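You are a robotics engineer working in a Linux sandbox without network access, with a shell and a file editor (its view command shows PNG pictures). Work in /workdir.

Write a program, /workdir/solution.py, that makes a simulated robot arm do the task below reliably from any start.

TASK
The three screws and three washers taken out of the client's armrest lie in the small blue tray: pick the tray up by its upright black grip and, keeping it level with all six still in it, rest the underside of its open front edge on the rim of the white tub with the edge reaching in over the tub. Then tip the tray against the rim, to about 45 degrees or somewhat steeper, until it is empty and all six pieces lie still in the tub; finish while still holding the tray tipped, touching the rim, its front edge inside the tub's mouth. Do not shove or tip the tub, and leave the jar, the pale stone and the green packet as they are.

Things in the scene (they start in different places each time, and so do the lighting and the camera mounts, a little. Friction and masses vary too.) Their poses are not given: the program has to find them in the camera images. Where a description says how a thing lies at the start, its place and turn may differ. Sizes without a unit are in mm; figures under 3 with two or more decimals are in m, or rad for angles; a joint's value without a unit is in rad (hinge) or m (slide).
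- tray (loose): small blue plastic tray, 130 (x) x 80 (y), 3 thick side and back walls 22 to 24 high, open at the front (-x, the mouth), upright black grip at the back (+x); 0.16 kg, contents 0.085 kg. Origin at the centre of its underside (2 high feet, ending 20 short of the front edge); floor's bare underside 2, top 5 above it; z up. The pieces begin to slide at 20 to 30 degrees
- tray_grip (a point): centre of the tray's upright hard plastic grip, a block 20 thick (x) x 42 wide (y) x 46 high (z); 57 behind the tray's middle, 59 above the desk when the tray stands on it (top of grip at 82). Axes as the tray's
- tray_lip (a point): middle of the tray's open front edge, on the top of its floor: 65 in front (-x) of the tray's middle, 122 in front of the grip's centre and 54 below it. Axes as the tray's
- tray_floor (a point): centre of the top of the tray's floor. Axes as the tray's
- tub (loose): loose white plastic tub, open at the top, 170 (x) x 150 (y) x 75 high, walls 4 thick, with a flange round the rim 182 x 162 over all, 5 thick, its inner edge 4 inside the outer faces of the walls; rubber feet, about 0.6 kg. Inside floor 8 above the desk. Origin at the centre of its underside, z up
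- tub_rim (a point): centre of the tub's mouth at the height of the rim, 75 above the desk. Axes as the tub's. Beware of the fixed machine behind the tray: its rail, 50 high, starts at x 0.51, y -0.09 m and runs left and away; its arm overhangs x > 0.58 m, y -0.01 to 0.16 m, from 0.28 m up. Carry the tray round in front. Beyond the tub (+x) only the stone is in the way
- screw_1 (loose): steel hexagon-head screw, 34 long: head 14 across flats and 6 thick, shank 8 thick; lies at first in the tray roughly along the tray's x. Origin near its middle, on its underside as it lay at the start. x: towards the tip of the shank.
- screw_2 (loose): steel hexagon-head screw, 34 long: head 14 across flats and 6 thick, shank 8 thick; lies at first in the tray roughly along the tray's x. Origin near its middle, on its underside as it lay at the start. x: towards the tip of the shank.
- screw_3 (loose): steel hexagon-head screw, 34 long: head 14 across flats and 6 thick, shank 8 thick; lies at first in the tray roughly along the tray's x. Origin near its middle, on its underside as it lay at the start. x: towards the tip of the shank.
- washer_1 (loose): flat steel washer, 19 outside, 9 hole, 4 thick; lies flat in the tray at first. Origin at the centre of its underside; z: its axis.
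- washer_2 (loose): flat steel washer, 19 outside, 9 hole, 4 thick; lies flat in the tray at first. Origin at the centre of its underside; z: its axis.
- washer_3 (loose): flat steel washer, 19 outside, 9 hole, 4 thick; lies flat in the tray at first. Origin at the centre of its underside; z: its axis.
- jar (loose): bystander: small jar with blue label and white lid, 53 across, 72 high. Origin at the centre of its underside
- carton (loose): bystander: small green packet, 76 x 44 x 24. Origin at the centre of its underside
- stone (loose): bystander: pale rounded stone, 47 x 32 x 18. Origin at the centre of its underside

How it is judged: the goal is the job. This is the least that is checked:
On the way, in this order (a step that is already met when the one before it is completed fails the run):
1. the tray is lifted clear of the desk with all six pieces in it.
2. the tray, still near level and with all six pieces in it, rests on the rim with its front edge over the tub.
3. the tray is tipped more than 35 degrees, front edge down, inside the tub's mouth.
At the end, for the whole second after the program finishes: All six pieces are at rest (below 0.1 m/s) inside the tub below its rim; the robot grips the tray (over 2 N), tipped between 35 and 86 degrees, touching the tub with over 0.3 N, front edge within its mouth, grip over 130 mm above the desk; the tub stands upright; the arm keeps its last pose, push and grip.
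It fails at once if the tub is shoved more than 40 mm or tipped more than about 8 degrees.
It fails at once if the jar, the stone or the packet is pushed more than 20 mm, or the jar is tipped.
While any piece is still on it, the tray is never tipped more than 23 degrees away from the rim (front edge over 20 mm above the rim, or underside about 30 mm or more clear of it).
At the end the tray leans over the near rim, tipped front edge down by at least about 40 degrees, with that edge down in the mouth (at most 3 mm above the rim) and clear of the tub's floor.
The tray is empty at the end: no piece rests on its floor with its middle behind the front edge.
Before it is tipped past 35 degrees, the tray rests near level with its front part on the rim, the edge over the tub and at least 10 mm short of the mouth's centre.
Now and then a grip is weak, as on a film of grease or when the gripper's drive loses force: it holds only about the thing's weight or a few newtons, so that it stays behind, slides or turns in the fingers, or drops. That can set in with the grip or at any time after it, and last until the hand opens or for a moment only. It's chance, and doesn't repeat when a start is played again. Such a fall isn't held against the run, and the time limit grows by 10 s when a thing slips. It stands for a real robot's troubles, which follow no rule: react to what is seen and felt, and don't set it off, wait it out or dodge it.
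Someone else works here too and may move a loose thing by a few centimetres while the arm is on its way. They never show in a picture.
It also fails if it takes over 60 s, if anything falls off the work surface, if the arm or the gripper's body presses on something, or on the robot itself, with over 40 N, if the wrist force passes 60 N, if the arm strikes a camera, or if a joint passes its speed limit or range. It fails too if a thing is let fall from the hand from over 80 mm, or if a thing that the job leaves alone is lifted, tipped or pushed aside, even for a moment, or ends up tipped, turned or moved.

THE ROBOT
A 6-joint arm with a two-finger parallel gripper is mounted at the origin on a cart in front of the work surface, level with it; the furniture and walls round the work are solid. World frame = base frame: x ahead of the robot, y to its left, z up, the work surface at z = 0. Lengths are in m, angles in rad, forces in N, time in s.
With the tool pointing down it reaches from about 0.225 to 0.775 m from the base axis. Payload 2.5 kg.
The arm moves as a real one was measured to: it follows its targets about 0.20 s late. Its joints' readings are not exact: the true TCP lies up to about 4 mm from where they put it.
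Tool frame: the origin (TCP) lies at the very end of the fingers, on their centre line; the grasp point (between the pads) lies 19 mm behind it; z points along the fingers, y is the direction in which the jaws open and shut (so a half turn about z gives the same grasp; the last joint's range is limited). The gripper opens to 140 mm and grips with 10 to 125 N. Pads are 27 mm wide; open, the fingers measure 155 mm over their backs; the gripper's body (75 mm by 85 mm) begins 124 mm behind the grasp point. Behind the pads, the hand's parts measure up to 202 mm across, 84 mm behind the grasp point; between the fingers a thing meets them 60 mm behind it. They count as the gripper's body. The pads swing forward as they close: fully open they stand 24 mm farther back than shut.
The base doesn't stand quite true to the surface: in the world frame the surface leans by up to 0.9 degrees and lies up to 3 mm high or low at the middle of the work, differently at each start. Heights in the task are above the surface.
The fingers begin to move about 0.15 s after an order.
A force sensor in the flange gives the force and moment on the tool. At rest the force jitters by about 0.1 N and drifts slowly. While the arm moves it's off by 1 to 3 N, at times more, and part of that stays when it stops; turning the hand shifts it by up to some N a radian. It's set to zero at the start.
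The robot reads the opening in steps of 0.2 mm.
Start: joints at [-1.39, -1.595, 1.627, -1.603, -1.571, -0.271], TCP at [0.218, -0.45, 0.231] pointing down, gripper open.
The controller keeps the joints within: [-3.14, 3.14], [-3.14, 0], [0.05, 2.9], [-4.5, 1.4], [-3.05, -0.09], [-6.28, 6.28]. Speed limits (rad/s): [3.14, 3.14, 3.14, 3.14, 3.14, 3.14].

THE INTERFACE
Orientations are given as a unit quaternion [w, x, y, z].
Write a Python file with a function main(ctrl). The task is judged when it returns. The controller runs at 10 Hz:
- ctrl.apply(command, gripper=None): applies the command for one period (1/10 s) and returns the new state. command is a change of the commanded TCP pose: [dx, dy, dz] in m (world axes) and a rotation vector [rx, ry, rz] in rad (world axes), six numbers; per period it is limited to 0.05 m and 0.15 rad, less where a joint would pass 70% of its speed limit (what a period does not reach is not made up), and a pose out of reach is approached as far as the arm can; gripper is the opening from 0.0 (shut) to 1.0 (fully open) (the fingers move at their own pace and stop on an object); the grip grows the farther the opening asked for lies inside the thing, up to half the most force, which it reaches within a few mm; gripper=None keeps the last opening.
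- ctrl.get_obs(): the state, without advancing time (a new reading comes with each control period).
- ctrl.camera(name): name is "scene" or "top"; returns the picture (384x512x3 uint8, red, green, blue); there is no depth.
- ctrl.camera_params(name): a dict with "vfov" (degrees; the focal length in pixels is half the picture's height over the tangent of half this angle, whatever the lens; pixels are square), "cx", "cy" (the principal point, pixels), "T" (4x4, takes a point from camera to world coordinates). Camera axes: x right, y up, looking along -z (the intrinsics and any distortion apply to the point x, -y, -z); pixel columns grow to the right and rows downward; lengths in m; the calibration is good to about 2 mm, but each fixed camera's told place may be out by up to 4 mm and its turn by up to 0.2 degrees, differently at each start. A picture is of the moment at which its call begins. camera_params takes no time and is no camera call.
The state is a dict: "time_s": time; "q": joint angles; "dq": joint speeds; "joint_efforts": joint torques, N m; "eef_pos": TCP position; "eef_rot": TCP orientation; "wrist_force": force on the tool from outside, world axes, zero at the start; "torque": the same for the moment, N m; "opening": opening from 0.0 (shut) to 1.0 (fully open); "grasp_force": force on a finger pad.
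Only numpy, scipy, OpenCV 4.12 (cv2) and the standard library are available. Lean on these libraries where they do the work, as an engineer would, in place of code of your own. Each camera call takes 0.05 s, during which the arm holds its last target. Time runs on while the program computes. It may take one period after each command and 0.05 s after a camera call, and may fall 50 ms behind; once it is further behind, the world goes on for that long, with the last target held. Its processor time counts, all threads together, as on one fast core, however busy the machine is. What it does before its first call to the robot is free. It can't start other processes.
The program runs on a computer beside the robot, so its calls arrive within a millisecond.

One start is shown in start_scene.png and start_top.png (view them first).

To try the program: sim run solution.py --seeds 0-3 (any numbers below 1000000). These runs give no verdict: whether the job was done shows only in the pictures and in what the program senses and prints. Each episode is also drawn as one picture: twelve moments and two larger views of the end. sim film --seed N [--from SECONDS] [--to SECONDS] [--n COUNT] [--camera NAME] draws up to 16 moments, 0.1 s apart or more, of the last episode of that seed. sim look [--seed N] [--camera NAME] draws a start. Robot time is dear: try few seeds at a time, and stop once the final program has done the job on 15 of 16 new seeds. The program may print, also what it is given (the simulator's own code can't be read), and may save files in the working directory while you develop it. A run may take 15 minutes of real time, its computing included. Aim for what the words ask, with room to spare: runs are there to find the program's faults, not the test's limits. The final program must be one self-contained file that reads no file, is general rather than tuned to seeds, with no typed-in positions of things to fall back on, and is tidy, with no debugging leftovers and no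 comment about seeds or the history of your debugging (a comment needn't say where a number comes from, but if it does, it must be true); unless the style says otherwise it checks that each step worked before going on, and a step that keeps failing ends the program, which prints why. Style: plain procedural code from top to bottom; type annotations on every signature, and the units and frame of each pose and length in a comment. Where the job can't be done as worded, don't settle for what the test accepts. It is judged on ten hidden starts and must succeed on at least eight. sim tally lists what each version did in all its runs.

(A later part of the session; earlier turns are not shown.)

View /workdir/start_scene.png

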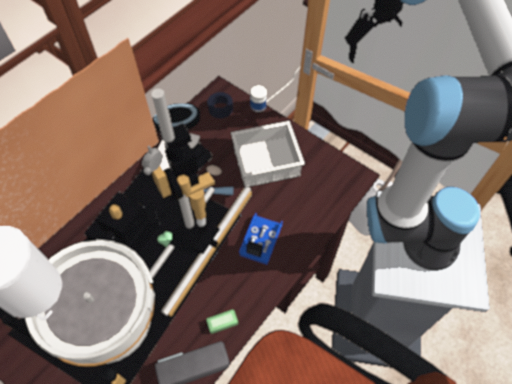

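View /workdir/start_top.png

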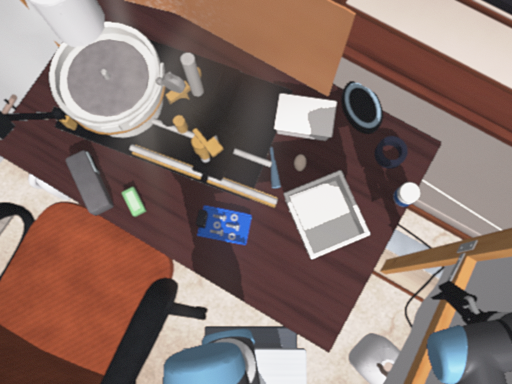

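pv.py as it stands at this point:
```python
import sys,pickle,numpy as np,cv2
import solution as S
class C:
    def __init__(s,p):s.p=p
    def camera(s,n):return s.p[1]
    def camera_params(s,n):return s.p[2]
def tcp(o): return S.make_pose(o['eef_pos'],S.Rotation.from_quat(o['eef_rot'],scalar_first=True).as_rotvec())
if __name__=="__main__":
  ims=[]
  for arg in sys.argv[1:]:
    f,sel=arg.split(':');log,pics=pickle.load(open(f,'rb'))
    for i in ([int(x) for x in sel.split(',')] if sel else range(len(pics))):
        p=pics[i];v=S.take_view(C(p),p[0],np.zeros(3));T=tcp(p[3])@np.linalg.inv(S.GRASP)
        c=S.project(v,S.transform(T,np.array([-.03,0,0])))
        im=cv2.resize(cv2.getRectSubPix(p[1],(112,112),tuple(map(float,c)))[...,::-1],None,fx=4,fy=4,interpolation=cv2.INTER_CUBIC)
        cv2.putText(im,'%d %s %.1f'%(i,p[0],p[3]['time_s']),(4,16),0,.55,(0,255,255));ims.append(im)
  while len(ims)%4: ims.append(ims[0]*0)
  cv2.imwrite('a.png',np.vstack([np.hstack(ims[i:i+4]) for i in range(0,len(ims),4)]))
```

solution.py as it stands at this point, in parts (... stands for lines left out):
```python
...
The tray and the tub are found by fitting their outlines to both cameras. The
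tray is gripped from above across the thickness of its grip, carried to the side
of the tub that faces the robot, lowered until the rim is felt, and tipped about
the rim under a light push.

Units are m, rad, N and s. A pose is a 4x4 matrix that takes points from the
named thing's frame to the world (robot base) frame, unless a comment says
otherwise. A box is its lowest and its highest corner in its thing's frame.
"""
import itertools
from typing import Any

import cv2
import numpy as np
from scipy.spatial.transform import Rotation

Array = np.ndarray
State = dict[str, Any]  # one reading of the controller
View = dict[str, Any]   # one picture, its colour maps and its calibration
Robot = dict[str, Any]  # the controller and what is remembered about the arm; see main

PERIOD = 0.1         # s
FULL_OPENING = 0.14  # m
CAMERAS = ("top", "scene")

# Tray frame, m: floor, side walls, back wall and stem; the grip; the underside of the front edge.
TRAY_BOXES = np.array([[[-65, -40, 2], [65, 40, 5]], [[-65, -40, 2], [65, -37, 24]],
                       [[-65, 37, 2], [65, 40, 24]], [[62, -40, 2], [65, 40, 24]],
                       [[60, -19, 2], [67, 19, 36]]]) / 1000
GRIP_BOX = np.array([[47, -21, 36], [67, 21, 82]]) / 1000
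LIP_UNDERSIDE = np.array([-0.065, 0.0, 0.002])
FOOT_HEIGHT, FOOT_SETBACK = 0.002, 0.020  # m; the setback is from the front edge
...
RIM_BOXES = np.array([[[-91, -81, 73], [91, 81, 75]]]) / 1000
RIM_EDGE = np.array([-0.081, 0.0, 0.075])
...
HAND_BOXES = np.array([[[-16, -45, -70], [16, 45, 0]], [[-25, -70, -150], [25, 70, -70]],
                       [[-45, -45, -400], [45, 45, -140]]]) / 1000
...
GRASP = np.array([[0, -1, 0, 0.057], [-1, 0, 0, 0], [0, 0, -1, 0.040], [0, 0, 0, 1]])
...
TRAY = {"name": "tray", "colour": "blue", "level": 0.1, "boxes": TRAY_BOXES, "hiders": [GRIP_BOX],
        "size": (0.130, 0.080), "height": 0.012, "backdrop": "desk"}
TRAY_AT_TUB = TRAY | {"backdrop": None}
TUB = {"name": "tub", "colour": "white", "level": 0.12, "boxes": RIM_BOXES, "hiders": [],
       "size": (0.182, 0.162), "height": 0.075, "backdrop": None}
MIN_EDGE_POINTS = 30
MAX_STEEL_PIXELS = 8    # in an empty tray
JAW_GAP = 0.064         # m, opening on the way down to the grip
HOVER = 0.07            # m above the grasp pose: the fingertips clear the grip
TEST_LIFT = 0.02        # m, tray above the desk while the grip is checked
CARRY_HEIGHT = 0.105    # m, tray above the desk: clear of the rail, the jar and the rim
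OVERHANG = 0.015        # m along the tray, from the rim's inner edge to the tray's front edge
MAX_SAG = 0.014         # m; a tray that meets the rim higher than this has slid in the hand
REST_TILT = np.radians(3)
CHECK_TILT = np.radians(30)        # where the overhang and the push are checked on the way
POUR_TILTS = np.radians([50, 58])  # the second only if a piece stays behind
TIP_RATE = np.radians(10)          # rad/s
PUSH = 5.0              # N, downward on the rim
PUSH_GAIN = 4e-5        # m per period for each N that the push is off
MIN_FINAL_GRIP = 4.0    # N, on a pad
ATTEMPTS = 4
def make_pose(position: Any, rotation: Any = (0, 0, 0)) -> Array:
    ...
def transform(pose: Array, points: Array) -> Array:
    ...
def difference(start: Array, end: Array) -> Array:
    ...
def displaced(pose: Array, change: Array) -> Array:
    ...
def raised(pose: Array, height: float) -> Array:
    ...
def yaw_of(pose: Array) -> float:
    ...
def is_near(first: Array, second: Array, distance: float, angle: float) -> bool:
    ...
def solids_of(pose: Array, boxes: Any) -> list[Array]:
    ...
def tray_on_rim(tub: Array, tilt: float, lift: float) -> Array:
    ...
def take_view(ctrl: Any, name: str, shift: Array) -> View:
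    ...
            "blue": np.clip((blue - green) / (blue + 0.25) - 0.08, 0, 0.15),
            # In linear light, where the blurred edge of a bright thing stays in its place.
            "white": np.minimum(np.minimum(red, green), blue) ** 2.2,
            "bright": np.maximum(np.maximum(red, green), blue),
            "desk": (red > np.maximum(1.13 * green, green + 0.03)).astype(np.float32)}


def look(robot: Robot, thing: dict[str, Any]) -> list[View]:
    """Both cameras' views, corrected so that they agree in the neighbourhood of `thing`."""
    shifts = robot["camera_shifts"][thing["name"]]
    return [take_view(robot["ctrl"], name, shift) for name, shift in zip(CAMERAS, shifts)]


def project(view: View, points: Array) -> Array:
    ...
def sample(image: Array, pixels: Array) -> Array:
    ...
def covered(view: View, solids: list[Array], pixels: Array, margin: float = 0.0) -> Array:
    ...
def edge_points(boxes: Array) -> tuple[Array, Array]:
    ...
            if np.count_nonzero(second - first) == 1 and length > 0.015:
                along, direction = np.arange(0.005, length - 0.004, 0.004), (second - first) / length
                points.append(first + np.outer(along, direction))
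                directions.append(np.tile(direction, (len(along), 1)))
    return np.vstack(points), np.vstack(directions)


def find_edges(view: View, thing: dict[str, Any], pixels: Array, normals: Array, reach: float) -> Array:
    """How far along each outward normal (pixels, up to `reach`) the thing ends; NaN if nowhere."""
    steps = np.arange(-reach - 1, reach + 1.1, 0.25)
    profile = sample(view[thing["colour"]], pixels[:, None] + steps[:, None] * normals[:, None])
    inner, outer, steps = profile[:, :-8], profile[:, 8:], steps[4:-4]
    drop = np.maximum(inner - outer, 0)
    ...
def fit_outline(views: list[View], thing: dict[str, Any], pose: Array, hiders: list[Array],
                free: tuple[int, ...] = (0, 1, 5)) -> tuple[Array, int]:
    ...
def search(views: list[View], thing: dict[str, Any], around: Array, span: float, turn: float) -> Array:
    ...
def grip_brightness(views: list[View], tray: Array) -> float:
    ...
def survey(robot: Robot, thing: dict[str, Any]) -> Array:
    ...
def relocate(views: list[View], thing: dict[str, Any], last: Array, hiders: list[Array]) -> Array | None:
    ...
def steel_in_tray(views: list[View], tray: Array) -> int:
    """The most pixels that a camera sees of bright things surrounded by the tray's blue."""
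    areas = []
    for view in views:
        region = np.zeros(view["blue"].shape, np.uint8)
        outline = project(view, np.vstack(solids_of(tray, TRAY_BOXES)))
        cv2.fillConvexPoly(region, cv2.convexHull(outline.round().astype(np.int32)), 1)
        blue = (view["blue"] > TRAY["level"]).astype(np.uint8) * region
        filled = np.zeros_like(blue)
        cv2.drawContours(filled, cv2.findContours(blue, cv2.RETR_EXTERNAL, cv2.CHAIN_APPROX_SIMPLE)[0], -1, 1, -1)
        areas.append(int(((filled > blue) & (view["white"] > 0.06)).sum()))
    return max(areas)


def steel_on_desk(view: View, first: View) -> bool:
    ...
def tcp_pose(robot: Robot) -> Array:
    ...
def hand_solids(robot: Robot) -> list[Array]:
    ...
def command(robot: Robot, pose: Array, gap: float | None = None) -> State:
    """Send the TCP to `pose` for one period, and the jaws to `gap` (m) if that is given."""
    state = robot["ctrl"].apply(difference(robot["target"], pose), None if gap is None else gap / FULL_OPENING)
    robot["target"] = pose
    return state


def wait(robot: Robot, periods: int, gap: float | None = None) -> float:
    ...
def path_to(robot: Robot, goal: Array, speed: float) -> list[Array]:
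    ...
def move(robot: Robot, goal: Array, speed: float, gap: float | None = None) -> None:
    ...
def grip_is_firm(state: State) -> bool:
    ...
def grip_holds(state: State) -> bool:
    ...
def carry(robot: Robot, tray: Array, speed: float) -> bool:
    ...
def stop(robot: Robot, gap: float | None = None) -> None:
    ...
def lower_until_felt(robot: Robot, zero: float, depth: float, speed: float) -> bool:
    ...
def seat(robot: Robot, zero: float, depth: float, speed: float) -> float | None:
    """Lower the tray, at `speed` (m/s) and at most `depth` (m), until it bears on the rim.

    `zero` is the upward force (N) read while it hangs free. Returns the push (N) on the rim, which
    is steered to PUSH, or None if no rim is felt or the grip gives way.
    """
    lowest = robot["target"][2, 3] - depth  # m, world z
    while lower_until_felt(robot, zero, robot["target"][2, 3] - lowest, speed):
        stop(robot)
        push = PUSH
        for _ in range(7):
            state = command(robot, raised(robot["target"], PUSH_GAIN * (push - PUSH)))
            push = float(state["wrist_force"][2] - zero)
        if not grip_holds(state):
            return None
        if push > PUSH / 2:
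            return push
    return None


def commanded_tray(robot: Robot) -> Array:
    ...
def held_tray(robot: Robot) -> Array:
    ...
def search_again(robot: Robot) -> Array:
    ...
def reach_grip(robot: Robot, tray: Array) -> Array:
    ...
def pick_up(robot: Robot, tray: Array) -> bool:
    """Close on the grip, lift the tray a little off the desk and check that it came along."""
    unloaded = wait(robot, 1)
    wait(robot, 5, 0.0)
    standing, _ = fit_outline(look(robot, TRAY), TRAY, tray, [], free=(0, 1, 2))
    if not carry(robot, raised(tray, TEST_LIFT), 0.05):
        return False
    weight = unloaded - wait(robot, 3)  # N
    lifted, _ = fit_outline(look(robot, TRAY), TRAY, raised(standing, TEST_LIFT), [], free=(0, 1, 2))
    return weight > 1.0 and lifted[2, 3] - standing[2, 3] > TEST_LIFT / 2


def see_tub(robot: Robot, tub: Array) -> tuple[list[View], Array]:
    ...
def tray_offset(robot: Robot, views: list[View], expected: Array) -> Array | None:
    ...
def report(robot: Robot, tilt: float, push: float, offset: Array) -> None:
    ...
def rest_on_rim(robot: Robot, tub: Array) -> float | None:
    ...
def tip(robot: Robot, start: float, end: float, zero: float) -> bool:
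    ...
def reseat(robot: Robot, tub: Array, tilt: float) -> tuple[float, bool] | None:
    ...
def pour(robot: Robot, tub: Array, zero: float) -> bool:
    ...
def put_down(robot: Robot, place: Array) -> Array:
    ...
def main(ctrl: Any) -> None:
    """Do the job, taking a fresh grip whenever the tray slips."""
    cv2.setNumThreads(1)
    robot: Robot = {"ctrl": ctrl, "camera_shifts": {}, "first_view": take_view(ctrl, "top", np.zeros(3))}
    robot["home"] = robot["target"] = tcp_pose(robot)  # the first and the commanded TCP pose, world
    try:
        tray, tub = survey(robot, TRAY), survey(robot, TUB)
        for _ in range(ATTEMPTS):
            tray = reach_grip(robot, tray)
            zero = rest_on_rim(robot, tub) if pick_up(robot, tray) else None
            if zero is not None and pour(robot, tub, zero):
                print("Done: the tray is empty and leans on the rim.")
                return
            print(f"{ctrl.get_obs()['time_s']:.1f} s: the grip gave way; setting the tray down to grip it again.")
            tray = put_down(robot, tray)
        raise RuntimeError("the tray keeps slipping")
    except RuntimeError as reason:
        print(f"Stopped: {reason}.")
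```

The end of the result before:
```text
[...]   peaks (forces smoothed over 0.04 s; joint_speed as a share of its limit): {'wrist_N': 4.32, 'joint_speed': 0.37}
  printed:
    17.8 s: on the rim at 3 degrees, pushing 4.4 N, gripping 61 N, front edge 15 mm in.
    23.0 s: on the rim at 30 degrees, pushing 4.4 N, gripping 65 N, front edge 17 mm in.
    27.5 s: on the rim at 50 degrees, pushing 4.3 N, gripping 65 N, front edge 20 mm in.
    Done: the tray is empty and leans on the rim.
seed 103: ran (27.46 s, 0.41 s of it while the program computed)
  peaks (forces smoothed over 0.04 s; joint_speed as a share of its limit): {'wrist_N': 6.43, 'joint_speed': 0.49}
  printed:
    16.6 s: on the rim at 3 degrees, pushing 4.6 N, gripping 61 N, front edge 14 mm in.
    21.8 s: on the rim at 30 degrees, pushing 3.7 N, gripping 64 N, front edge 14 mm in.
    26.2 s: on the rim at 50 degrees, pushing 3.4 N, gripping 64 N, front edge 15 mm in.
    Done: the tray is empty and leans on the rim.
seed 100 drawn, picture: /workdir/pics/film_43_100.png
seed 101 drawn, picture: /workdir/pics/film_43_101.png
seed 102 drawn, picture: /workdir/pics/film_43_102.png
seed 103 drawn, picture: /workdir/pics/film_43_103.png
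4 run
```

```bash
cd /workdir; sim film --seed 100 --from 15.5 --to 27.4 --n 16; cat > ends.py <<'E'
import sys,cv2,numpy as np
ims=[]
for f in sys.argv[1:]:
    im=cv2.imread(f);a=im[675+70:675+330,300:560];b=im[675+70:675+290,790:1010]
    x=np.hstack([cv2.resize(k,(480,480),interpolation=cv2.INTER_CUBIC) for k in (a,b)]);x=(255*(x/255.)**.75).astype('u1')
    cv2.putText(x,f[-7:-4],(5,25),0,.8,(0,255,255),2);ims.append(x)
if len(ims)%2:ims.append(ims[0]*0)
cv2.imwrite('a.png',np.vstack([np.hstack(ims[i:i+2]) for i in range(0,len(ims),2)]))
E
python3 ends.py pics/film_43_10?.png; ls pics | grep part
```

View /workdir/a.png

```text
picture: /workdir/pics/part_1_100.png
part_0_13.png
part_1_100.png
```

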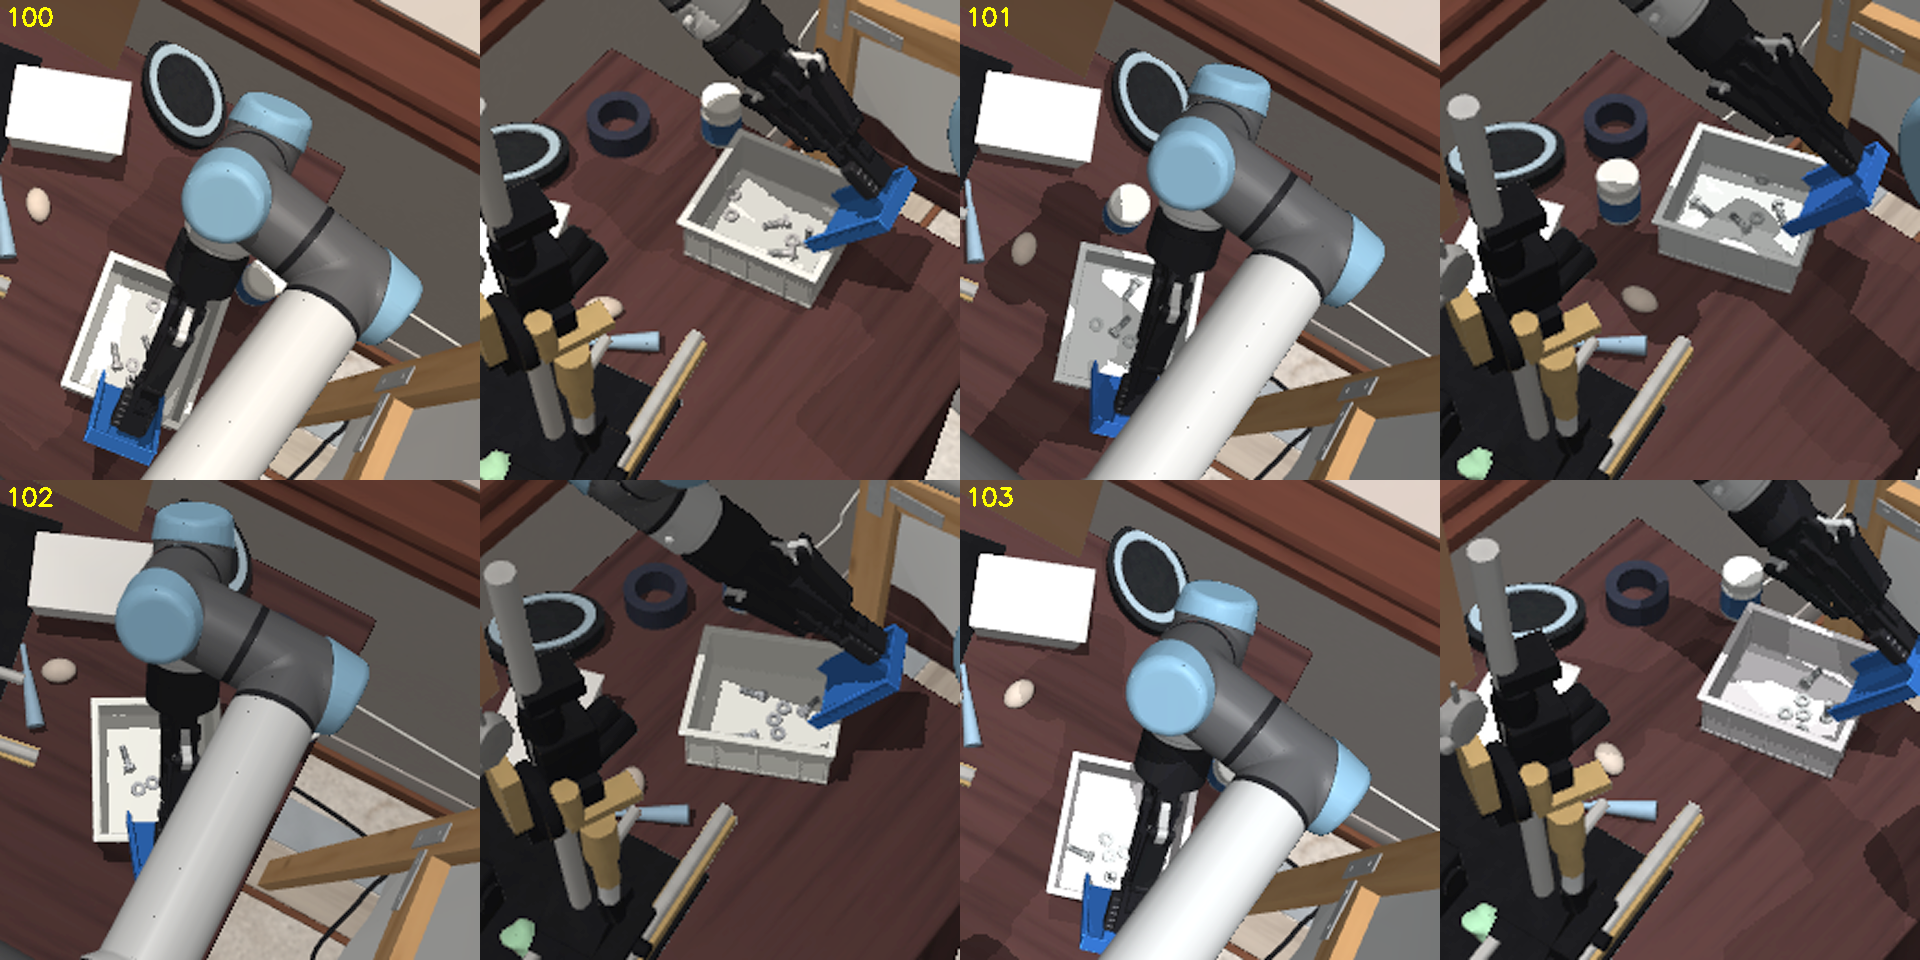

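```bash
cd /workdir; python3 - <<'E'
s=open('solution.py').read()
def rep(a,b):
    global s
    assert s.count(a)==1,(a,s.count(a)); s=s.replace(a,b)
rep('''        filled = np.zeros_like(blue)
        cv2.drawContours(filled, cv2.findContours(blue, cv2.RETR_EXTERNAL, cv2.CHAIN_APPROX_SIMPLE)[0], -1, 1, -1)
''','''        contours, _ = cv2.findContours(blue, cv2.RETR_EXTERNAL, cv2.CHAIN_APPROX_SIMPLE)
        filled = cv2.drawContours(np.zeros_like(blue), contours, -1, 1, cv2.FILLED)
''')
rep('''    state = robot["ctrl"].apply(difference(robot["target"], pose), None if gap is None else gap / FULL_OPENING)
''','''    opening = None if gap is None else gap / FULL_OPENING
    state = robot["ctrl"].apply(difference(robot["target"], pose), opening)
''')
rep('''s: the grip gave way; setting the tray down to grip it again.")''','''s: the grip gave way; taking a fresh one.")''')
rep("for _ in range(7):","for _ in range(9):")
rep('''    return weight > 1.0 and lifted[2, 3] - standing[2, 3] > TEST_LIFT / 2''','''    return bool(weight > 1.0 and lifted[2, 3] - standing[2, 3] > TEST_LIFT / 2)''')
rep('''otherwise. A box is its lowest and its highest corner in its thing's frame.
''','''otherwise. A box is its lowest and its highest corner in its thing's frame.
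Heights, and lengths up or down, are along world z. Limits written as bare
numbers are in the units of what they are compared with.
''')
s=s.replace('thing: dict[str, Any]','thing: Thing')
rep('''Robot = dict''','''Thing = dict[str, Any]  # how a thing is recognised; see TRAY and TUB
Robot = dict''')
open('solution.py','w').write(s)
E
sed -n 1,300p solution.py; python3 -m pyflakes solution.py 2>/dev/null; python3 - <<'E'
import ast
for n in ast.walk(ast.parse(open('/workdir/solution.py').read())):
    if isinstance(n,ast.FunctionDef) and (n.returns is None or any(a.annotation is None for a in n.args.args)): print('unannotated',n.name)
E
```

```text
"""Pour the screws and washers from the blue tray into the white tub.

The tray and the tub are found by fitting their outlines to both cameras. The
tray is gripped from above across the thickness of its grip, carried to the side
of the tub that faces the robot, lowered until the rim is felt, and tipped about
the rim under a light push.

Units are m, rad, N and s. A pose is a 4x4 matrix that takes points from the
named thing's frame to the world (robot base) frame, unless a comment says
otherwise. A box is its lowest and its highest corner in its thing's frame.
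Heights, and lengths up or down, are along world z. Limits written as bare
numbers are in the units of what they are compared with.
"""
import itertools
from typing import Any

import cv2
import numpy as np
from scipy.spatial.transform import Rotation

Array = np.ndarray
State = dict[str, Any]  # one reading of the controller
View = dict[str, Any]   # one picture, its colour maps and its calibration
Thing = dict[str, Any]  # how a thing is recognised; see TRAY and TUB
Robot = dict[str, Any]  # the controller and what is remembered about the arm; see main

PERIOD = 0.1         # s
FULL_OPENING = 0.14  # m
CAMERAS = ("top", "scene")

# Tray frame, m: floor, side walls, back wall and stem; the grip; the underside of the front edge.
TRAY_BOXES = np.array([[[-65, -40, 2], [65, 40, 5]], [[-65, -40, 2], [65, -37, 24]],
                       [[-65, 37, 2], [65, 40, 24]], [[62, -40, 2], [65, 40, 24]],
                       [[60, -19, 2], [67, 19, 36]]]) / 1000
GRIP_BOX = np.array([[47, -21, 36], [67, 21, 82]]) / 1000
LIP_UNDERSIDE = np.array([-0.065, 0.0, 0.002])
FOOT_HEIGHT, FOOT_SETBACK = 0.002, 0.020  # m; the setback is from the front edge
# Tub frame (+x away from the robot), m: top of the flange; middle of the near rim's inner edge.
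RIM_BOXES = np.array([[[-91, -81, 73], [91, 81, 75]]]) / 1000
RIM_EDGE = np.array([-0.081, 0.0, 0.075])
# Tool frame, m: fingers, links, and body with wrist, as they hide things from the cameras.
HAND_BOXES = np.array([[[-16, -45, -70], [16, 45, 0]], [[-25, -70, -150], [25, 70, -70]],
                       [[-45, -45, -400], [45, 45, -140]]]) / 1000
# The TCP's pose in the tray frame, m: pointing down, jaws across the grip's thickness.
GRASP = np.array([[0, -1, 0, 0.057], [-1, 0, 0, 0], [0, 0, -1, 0.040], [0, 0, 0, 1]])

# How each thing is recognised. "size" is its plan (m) at "height" (m above the desk), "level" the
# least value of its "colour" map, "hiders" its own parts of another colour, and "backdrop" the
# map that must show just outside a true edge of it (None: anything may).
TRAY = {"name": "tray", "colour": "blue", "level": 0.1, "boxes": TRAY_BOXES, "hiders": [GRIP_BOX],
        "size": (0.130, 0.080), "height": 0.012, "backdrop": "desk"}
TRAY_AT_TUB = TRAY | {"backdrop": None}
TUB = {"name": "tub", "colour": "white", "level": 0.12, "boxes": RIM_BOXES, "hiders": [],
       "size": (0.182, 0.162), "height": 0.075, "backdrop": None}
MIN_EDGE_POINTS = 30
MAX_STEEL_PIXELS = 8    # in an empty tray

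JAW_GAP = 0.064         # m, opening on the way down to the grip
HOVER = 0.07            # m above the grasp pose: the fingertips clear the grip
TEST_LIFT = 0.02        # m, tray above the desk while the grip is checked
CARRY_HEIGHT = 0.105    # m, tray above the desk: clear of the rail, the jar and the rim
OVERHANG = 0.015        # m along the tray, from the rim's inner edge to the tray's front edge
MAX_SAG = 0.014         # m; a tray that meets the rim higher than this has slid in the hand
REST_TILT = np.radians(3)
CHECK_TILT = np.radians(30)        # where the overhang and the push are checked on the way
POUR_TILTS = np.radians([50, 58])  # the second only if a piece stays behind
TIP_RATE = np.radians(10)          # rad/s
PUSH = 5.0              # N, downward on the rim
PUSH_GAIN = 4e-5        # m per period for each N that the push is off
MIN_FINAL_GRIP = 4.0    # N, on a pad
ATTEMPTS = 4


# ---------------------------------------------------------------- geometry

def make_pose(position: Any, rotation: Any = (0, 0, 0)) -> Array:
    """Pose from a position (m) and a rotation vector (rad)."""
    pose = np.eye(4)
    pose[:3, :3] = Rotation.from_rotvec(rotation).as_matrix()
    pose[:3, 3] = position
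    return pose


def transform(pose: Array, points: Array) -> Array:
    """Points (m) of the pose's own frame, in the frame the pose is given in."""
    return points @ pose[:3, :3].T + pose[:3, 3]


def difference(start: Array, end: Array) -> Array:
    """Shift (m) and rotation vector (rad) from one pose to another, world axes."""
    turn = Rotation.from_matrix(end[:3, :3] @ start[:3, :3].T).as_rotvec()
    return np.r_[end[:3, 3] - start[:3, 3], turn]


def displaced(pose: Array, change: Array) -> Array:
    """The pose after a shift (m) and a rotation vector (rad), world axes."""
    moved = make_pose(pose[:3, 3] + change[:3], change[3:])
    moved[:3, :3] = moved[:3, :3] @ pose[:3, :3]
    return moved


def raised(pose: Array, height: float) -> Array:
    """The pose moved up by `height` (m, world z)."""
    return make_pose([0, 0, height]) @ pose


def yaw_of(pose: Array) -> float:
    """Heading of the pose's x axis (rad, about world z)."""
    return float(np.arctan2(pose[1, 0], pose[0, 0]))


def is_near(first: Array, second: Array, distance: float, angle: float) -> bool:
    """Whether two poses agree within `distance` (m) and `angle` (rad)."""
    change = difference(first, second)
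    return bool(np.linalg.norm(change[:3]) < distance and np.linalg.norm(change[3:]) < angle)


def solids_of(pose: Array, boxes: Any) -> list[Array]:
    """The eight corners (m, world) of each box of a thing at `pose`."""
    return [transform(pose, np.array(list(itertools.product(*box.T)))) for box in boxes]


def tray_on_rim(tub: Array, tilt: float, lift: float) -> Array:
    """Tray pose leaning on the near rim, front down by `tilt` (rad), then `lift` (m) higher."""
    on_feet = max(0.0, FOOT_HEIGHT * np.cos(tilt) - (FOOT_SETBACK - OVERHANG) * np.sin(tilt))
    facing_in = make_pose(RIM_EDGE + [0, 0, lift + on_feet], [0, 0, np.pi])
    tipped = make_pose([0, 0, 0], [0, -tilt, 0])
    return tub @ facing_in @ tipped @ make_pose(-LIP_UNDERSIDE - [OVERHANG, 0, 0])


# ---------------------------------------------------------------- vision

def take_view(ctrl: Any, name: str, shift: Array) -> View:
    """Take a picture; `shift` (m, world) corrects the camera's told place."""
    picture, lens = ctrl.camera(name), ctrl.camera_params(name)
    red, green, blue = cv2.split(picture.astype(np.float32) / 255)
    return {"focal": picture.shape[0] / 2 / np.tan(np.radians(lens["vfov"]) / 2),
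            "centre": np.array([lens["cx"], lens["cy"]]),
            "pose": make_pose(shift) @ np.array(lens["T"]),
            # Relative and clipped, so that lit and shaded blue count the same.
            "blue": np.clip((blue - green) / (blue + 0.25) - 0.08, 0, 0.15),
            # In linear light, where the blurred edge of a bright thing stays in its place.
            "white": np.minimum(np.minimum(red, green), blue) ** 2.2,
            "bright": np.maximum(np.maximum(red, green), blue),
            "desk": (red > np.maximum(1.13 * green, green + 0.03)).astype(np.float32)}


def look(robot: Robot, thing: Thing) -> list[View]:
    """Both cameras' views, corrected so that they agree in the neighbourhood of `thing`."""
    shifts = robot["camera_shifts"][thing["name"]]
    return [take_view(robot["ctrl"], name, shift) for name, shift in zip(CAMERAS, shifts)]


def project(view: View, points: Array) -> Array:
    """Pixels (column, row) of points (m, world)."""
    local = (points - view["pose"][:3, 3]) @ view["pose"][:3, :3]
    return view["centre"] + view["focal"] * local[..., :2] * [1, -1] / -local[..., 2:]


def sample(image: Array, pixels: Array) -> Array:
    """Values of the image at a 2-D grid of pixels."""
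    return cv2.remap(image, pixels.astype(np.float32), None, cv2.INTER_LINEAR)


def covered(view: View, solids: list[Array], pixels: Array, margin: float = 0.0) -> Array:
    """Which pixels lie on one of the convex solids (m, world) or within `margin` pixels of it."""
    hit = np.zeros(len(pixels), bool)
    for solid in solids:
        hull = cv2.convexHull(project(view, solid).astype(np.float32))[:, 0]
        sides = np.roll(hull, -1, 0) - hull
        normals = sides[:, ::-1] * [1, -1] / np.linalg.norm(sides, axis=1)[:, None]
        hit |= (pixels @ normals.T - (hull * normals).sum(1) < margin).all(1)
    return hit


def edge_points(boxes: Array) -> tuple[Array, Array]:
    """Points (m, the boxes' frame) along the longer edges, and the edge's direction at each."""
    points, directions = [], []
    for corners in solids_of(np.eye(4), boxes):
        for first, second in itertools.combinations(corners, 2):
            length = np.linalg.norm(second - first)
            if np.count_nonzero(second - first) == 1 and length > 0.015:
                along, direction = np.arange(0.005, length - 0.004, 0.004), (second - first) / length
                points.append(first + np.outer(along, direction))
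                directions.append(np.tile(direction, (len(along), 1)))
    return np.vstack(points), np.vstack(directions)


def find_edges(view: View, thing: Thing, pixels: Array, normals: Array, reach: float) -> Array:
    """How far along each outward normal (pixels, up to `reach`) the thing ends; NaN if nowhere."""
    steps = np.arange(-reach - 1, reach + 1.1, 0.25)
    profile = sample(view[thing["colour"]], pixels[:, None] + steps[:, None] * normals[:, None])
    inner, outer, steps = profile[:, :-8], profile[:, 8:], steps[4:-4]
    drop = np.maximum(inner - outer, 0)
    score = drop * np.exp(-0.25 * (steps / reach) ** 2)
    best = score.argmax(1)
    peak = drop[np.arange(len(pixels)), best]
    weight = np.maximum(drop - 0.6 * peak[:, None], 0) * (abs(steps - steps[best, None]) < 1.1)
    offset = weight @ steps / (weight.sum(1) + 1e-9)
    found = (score.max(1) > 0.06) & (abs(steps[best]) < reach)
    if thing["backdrop"]:
        beyond = pixels + (offset[:, None] + 2) * normals
        found &= sample(view[thing["backdrop"]], beyond[None])[0] > 0.5
    return np.where(found, offset, np.nan)


def fit_outline(views: list[View], thing: Thing, pose: Array, hiders: list[Array],
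                free: tuple[int, ...] = (0, 1, 5)) -> tuple[Array, int]:
    """Refine a pose until the thing's outline lies on the edges seen.

    `hiders` are solids (m, world) in front of it. `free` picks, from shifts along and turns about
    the thing's own x, y, z, those that may change. Also returns how many outline points agree.
    """
    points, directions = edge_points(thing["boxes"])
    nudges = [make_pose(nudge[:3], nudge[3:]) for nudge in 1e-4 * np.eye(6)[list(free)]]
    # One more unknown, the last, is how many pixels the outline is swollen all round.
    damping = np.diag(np.r_[np.repeat([150, 8], 3)[list(free)], 4] ** 2)
    for reach in (6, 4, 2, 2):
        solids = solids_of(pose, thing["boxes"])
        in_front = hiders + solids_of(pose, thing["hiders"])
        rows, offsets = [], []
        for view in views:
            pixels = project(view, transform(pose, points))
            tangents = project(view, transform(pose, points + 1e-3 * directions)) - pixels
            normals = tangents[:, ::-1] * [1, -1] / (np.linalg.norm(tangents, axis=1)[:, None] + 1e-9)
            ahead, behind = (covered(view, solids, pixels + side * normals) for side in (0.2, -0.2))
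            normals[ahead] *= -1
            offset = find_edges(view, thing, pixels, normals, reach)
            usable = (ahead != behind) & np.isfinite(offset) & ~covered(view, in_front, pixels, 1.5)
            slopes = [((project(view, transform(pose @ nudge, points)) - pixels) * normals).sum(1) / 1e-4
                      for nudge in nudges]
            rows.append(np.column_stack(slopes + [np.ones(len(points))])[usable])
            offsets.append(offset[usable])
        jacobian, offset = np.vstack(rows), np.concatenate(offsets)
        step = np.zeros(len(free) + 1)
        for scale in reach * np.array([1, 0.5, 0.25, 0.25]):
            weighted = jacobian.T / (1 + ((offset - jacobian @ step) / scale) ** 2)
            step = np.linalg.solve(weighted @ jacobian + damping, weighted @ offset)
        change = np.zeros(6)
        change[list(free)] = step[:-1]
        pose = pose @ make_pose(change[:3], change[3:])
    return pose, int((abs(offset - jacobian @ step) < 0.8).sum())


def search(views: list[View], thing: Thing, around: Array, span: float, turn: float) -> Array:
    """Rough pose of a thing on the desk, within `span` (m) and `turn` (rad) of the pose `around`.

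    Its colour must fill its plan and end there. Bare desk inside the plan counts against a place,
    whereas the arm, which is of neither colour, counts for nothing.
    """
    cell, (length, width) = 0.005, thing["size"]  # m
    half = int(np.hypot(length, width) / 2 / cell) + 4
    count = half + int(span / cell)
    x, y = np.mgrid[-count:count + 1, -count:count + 1] * cell + around[:2, 3, None, None]
    grid = np.dstack([x, y, np.full_like(x, thing["height"])])
    own = np.mean([sample(view[thing["colour"]], project(view, grid)) > thing["level"] for view in views], 0)
    desk = np.mean([sample(view["desk"], project(view, grid)) for view in views], 0)
    plan = np.dstack([own, desk]).astype(np.float32)
    u, v = np.mgrid[-half:half + 1, -half:half + 1] * cell
    best_score, best_pose = -np.inf, around
    for yaw in yaw_of(around) + np.arange(-turn, turn + 1e-6, np.radians(7.5)):
        outside = np.maximum(abs(u * np.cos(yaw) + v * np.sin(yaw)) - length / 2,
                             abs(v * np.cos(yaw) - u * np.sin(yaw)) - width / 2)
        body, surround = outside < 0, (outside > 0) & (outside < 0.02)
        template = np.dstack([body / body.sum() - surround / surround.sum(),
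                              0.3 * surround / surround.sum() - body / body.sum()])
        scores = cv2.matchTemplate(plan, template.astype(np.float32), cv2.TM_CCORR)
        _, score, _, (column, row) = cv2.minMaxLoc(scores)
        if score > best_score:
            best_score, best_pose = score, make_pose([*grid[row + half, column + half, :2], 0], [0, 0, yaw])
    return best_pose


def grip_brightness(views: list[View], tray: Array) -> float:
    """How bright the pictures are where a tray at this pose has its black grip."""
    x, y = np.meshgrid(np.linspace(0.051, 0.063, 3), np.linspace(-0.015, 0.015, 5))  # m, tray frame
    points = transform(tray, np.dstack([x, y, np.full_like(x, 0.07)]))
    return float(np.mean([sample(view["bright"], project(view, points)) for view in views]))


def survey(robot: Robot, thing: Thing) -> Array:
    """Find a thing anywhere in front of the robot, and note how the cameras disagree about it."""
    robot["camera_shifts"][thing["name"]] = np.zeros((2, 3))
    views = look(robot, thing)
    work_area = make_pose([0.45, 0, 0])  # middle of the arm's reach; the search spans 0.4 m each way
    pose = search(views[:1], thing, work_area, 0.4, np.pi / 2)
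    if thing is TRAY:
        half_turned = pose @ make_pose([0, 0, 0], [0, 0, np.pi])
        if grip_brightness(views, half_turned) < grip_brightness(views, pose):
            pose = half_turned
    (first, first_count), (second, second_count) = (fit_outline([view], thing, pose, []) for view in views)
    if first_count < MIN_EDGE_POINTS:
        raise RuntimeError(f"the {thing['name']} is not to be seen")
    if second_count < MIN_EDGE_POINTS or not is_near(first, second, 0.025, 0.06):
        return first
    half_way = difference(first, second) / 2
    robot["camera_shifts"][thing["name"]] = np.array([half_way[:3], -half_way[:3]])
    return displaced(first, half_way)
```

```bash
cd /workdir; python3 - <<'E'
import pickle,glob,numpy as np,cv2,solution as S
from pv import C
mt=cv2.matchTemplate;acc=[]
def f(*a):
    r=mt(*a);acc.append(r);return r
cv2.matchTemplate=f
for th in (S.TRAY,S.TUB):
  out=[]
  for fn in glob.glob('d/s_*.pkl'):
    d=pickle.load(open(fn,'rb'));v=S.take_view(C(('top',d['top'],d['top_p'])),'top',np.zeros(3));acc.clear()
    S.search([v],th,S.make_pose([.45,0,0]),.4,np.pi/2);m=np.max(acc,0);r,c=np.unravel_index(m.argmax(),m.shape);b=m.max();m[max(r-12,0):r+12,max(c-12,0):c+12]=0
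    out.append('%.2f/%.2f'%(b,m.max()))
  print(*out)
E
sim run solution.py --seeds 200-207 | grep -v drawn; python3 ends.py pics/film_*_20[0-7].png
```

View /workdir/a.png

```text
0.91/0.20 0.87/0.15 0.88/0.15 0.94/0.15 0.89/0.14 0.88/0.15 0.83/0.15 0.92/0.16 0.92/0.16 0.99/0.14 0.96/0.27 0.86/0.14 0.88/0.16 0.85/0.16 0.86/0.15 0.91/0.19
1.04/0.73 1.13/0.74 1.10/0.74 1.13/0.73 1.05/0.61 1.13/0.74 1.10/0.73 1.20/0.73 1.14/0.73 1.12/0.77 1.12/0.70 1.02/0.75 1.14/0.70 1.07/0.73 0.85/0.67 0.93/0.62
seed 200: ran (28.47 s, 0.22 s of it while the program computed)
  peaks (forces smoothed over 0.04 s; joint_speed as a share of its limit): {'wrist_N': 5.83, 'joint_speed': 0.52}
  printed:
    17.0 s: on the rim at 3 degrees, pushing 5.5 N, gripping 61 N, front edge 15 mm in.
    22.4 s: on the rim at 30 degrees, pushing 5.4 N, gripping 64 N, front edge 15 mm in.
    27.2 s: on the rim at 50 degrees, pushing 5.1 N, gripping 64 N, front edge 18 mm in.
    Done: the tray is empty and leans on the rim.
seed 201: ran (28.89 s, 0.34 s of it while the program computed)
  peaks (forces smoothed over 0.04 s; joint_speed as a share of its limit): {'wrist_N': 3.84, 'joint_speed': 0.54}
  printed:
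    17.2 s: on the rim at 3 degrees, pushing 5.1 N, gripping 62 N, front edge 15 mm in.
    22.7 s: on the rim at 30 degrees, pushing 5.4 N, gripping 63 N, front edge 16 mm in.
    27.6 s: on the rim at 50 degrees, pushing 5.2 N, gripping 63 N, front edge 15 mm in.
    Done: the tray is empty and leans on the rim.
seed 202: ran (28.72 s, 0.37 s of it while the program computed)
  peaks (forces smoothed over 0.04 s; joint_speed as a share of its limit): {'wrist_N': 5.38, 'joint_speed': 0.49}
  printed:
    17.2 s: on the rim at 3 degrees, pushing 5.3 N, gripping 61 N, front edge 14 mm in.
    22.7 s: on the rim at 30 degrees, pushing 5.3 N, gripping 63 N, front edge 18 mm in.
    27.4 s: on the rim at 50 degrees, pushing 5.1 N, gripping 63 N, front edge 18 mm in.
    Done: the tray is empty and leans on the rim.
seed 203: ran (28.67 s, 0.33 s of it while the program computed)
  peaks (forces smoothed over 0.04 s; joint_speed as a share of its limit): {'wrist_N': 5.52, 'joint_speed': 0.44}
  printed:
    17.3 s: on the rim at 3 degrees, pushing 5.4 N, gripping 62 N, front edge 15 mm in.
    22.6 s: on the rim at 30 degrees, pushing 5.7 N, gripping 64 N, front edge 16 mm in.
    27.4 s: on the rim at 50 degrees, pushing 5.2 N, gripping 64 N, front edge 19 mm in.
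    Done: the tray is empty and leans on the rim.
seed 204: ran (31.42 s, 0.38 s of it while the program computed)
  peaks (forces smoothed over 0.04 s; joint_speed as a share of its limit): {'wrist_N': 5.7, 'joint_speed': 0.43}
  printed:
    6.5 s: the grip gave way; taking a fresh one.
    19.9 s: on the rim at 3 degrees, pushing 5.5 N, gripping 61 N, front edge 14 mm in.
    25.4 s: on the rim at 30 degrees, pushing 5.1 N, gripping 65 N, front edge 17 mm in.
    30.1 s: on the rim at 50 degrees, pushing 4.2 N, gripping 65 N, front edge 21 mm in.
    Done: the tray is empty and leans on the rim.
seed 205: ran (28.62 s, 0.17 s of it while the program computed)
  peaks (forces smoothed over 0.04 s; joint_speed as a share of its limit): {'wrist_N': 4.3, 'joint_speed': 0.46}
  printed:
    17.2 s: on the rim at 3 degrees, pushing 5.1 N, gripping 61 N, front edge 15 mm in.
    22.6 s: on the rim at 30 degrees, pushing 5.4 N, gripping 65 N, front edge 17 mm in.
    27.3 s: on the rim at 50 degrees, pushing 5.1 N, gripping 65 N, front edge 20 mm in.
    Done: the tray is empty and leans on the rim.
seed 206: ran (27.17 s, 0.32 s of it while the program computed)
  peaks (forces smoothed over 0.04 s; joint_speed as a share of its limit): {'wrist_N': 7.41, 'joint_speed': 0.49}
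  printed:
    16.2 s: on the rim at 3 degrees, pushing 4.8 N, gripping 61 N, front edge 15 mm in.
    21.4 s: on the rim at 30 degrees, pushing 4.2 N, gripping 64 N, front edge 16 mm in.
    25.8 s: on the rim at 50 degrees, pushing 3.3 N, gripping 64 N, front edge 13 mm in.
    Done: the tray is empty and leans on the rim.
seed 207: ran (27.22 s, 0.17 s of it while the program computed)
  peaks (forces smoothed over 0.04 s; joint_speed as a share of its limit): {'wrist_N': 8.68, 'joint_speed': 0.53}
  printed:
    15.8 s: on the rim at 3 degrees, pushing 5.4 N, gripping 62 N, front edge 14 mm in.
    21.2 s: on the rim at 30 degrees, pushing 5.5 N, gripping 65 N, front edge 16 mm in.
    25.9 s: on the rim at 50 degrees, pushing 5.1 N, gripping 65 N, front edge 17 mm in.
    Done: the tray is empty and leans on the rim.
8 run
```

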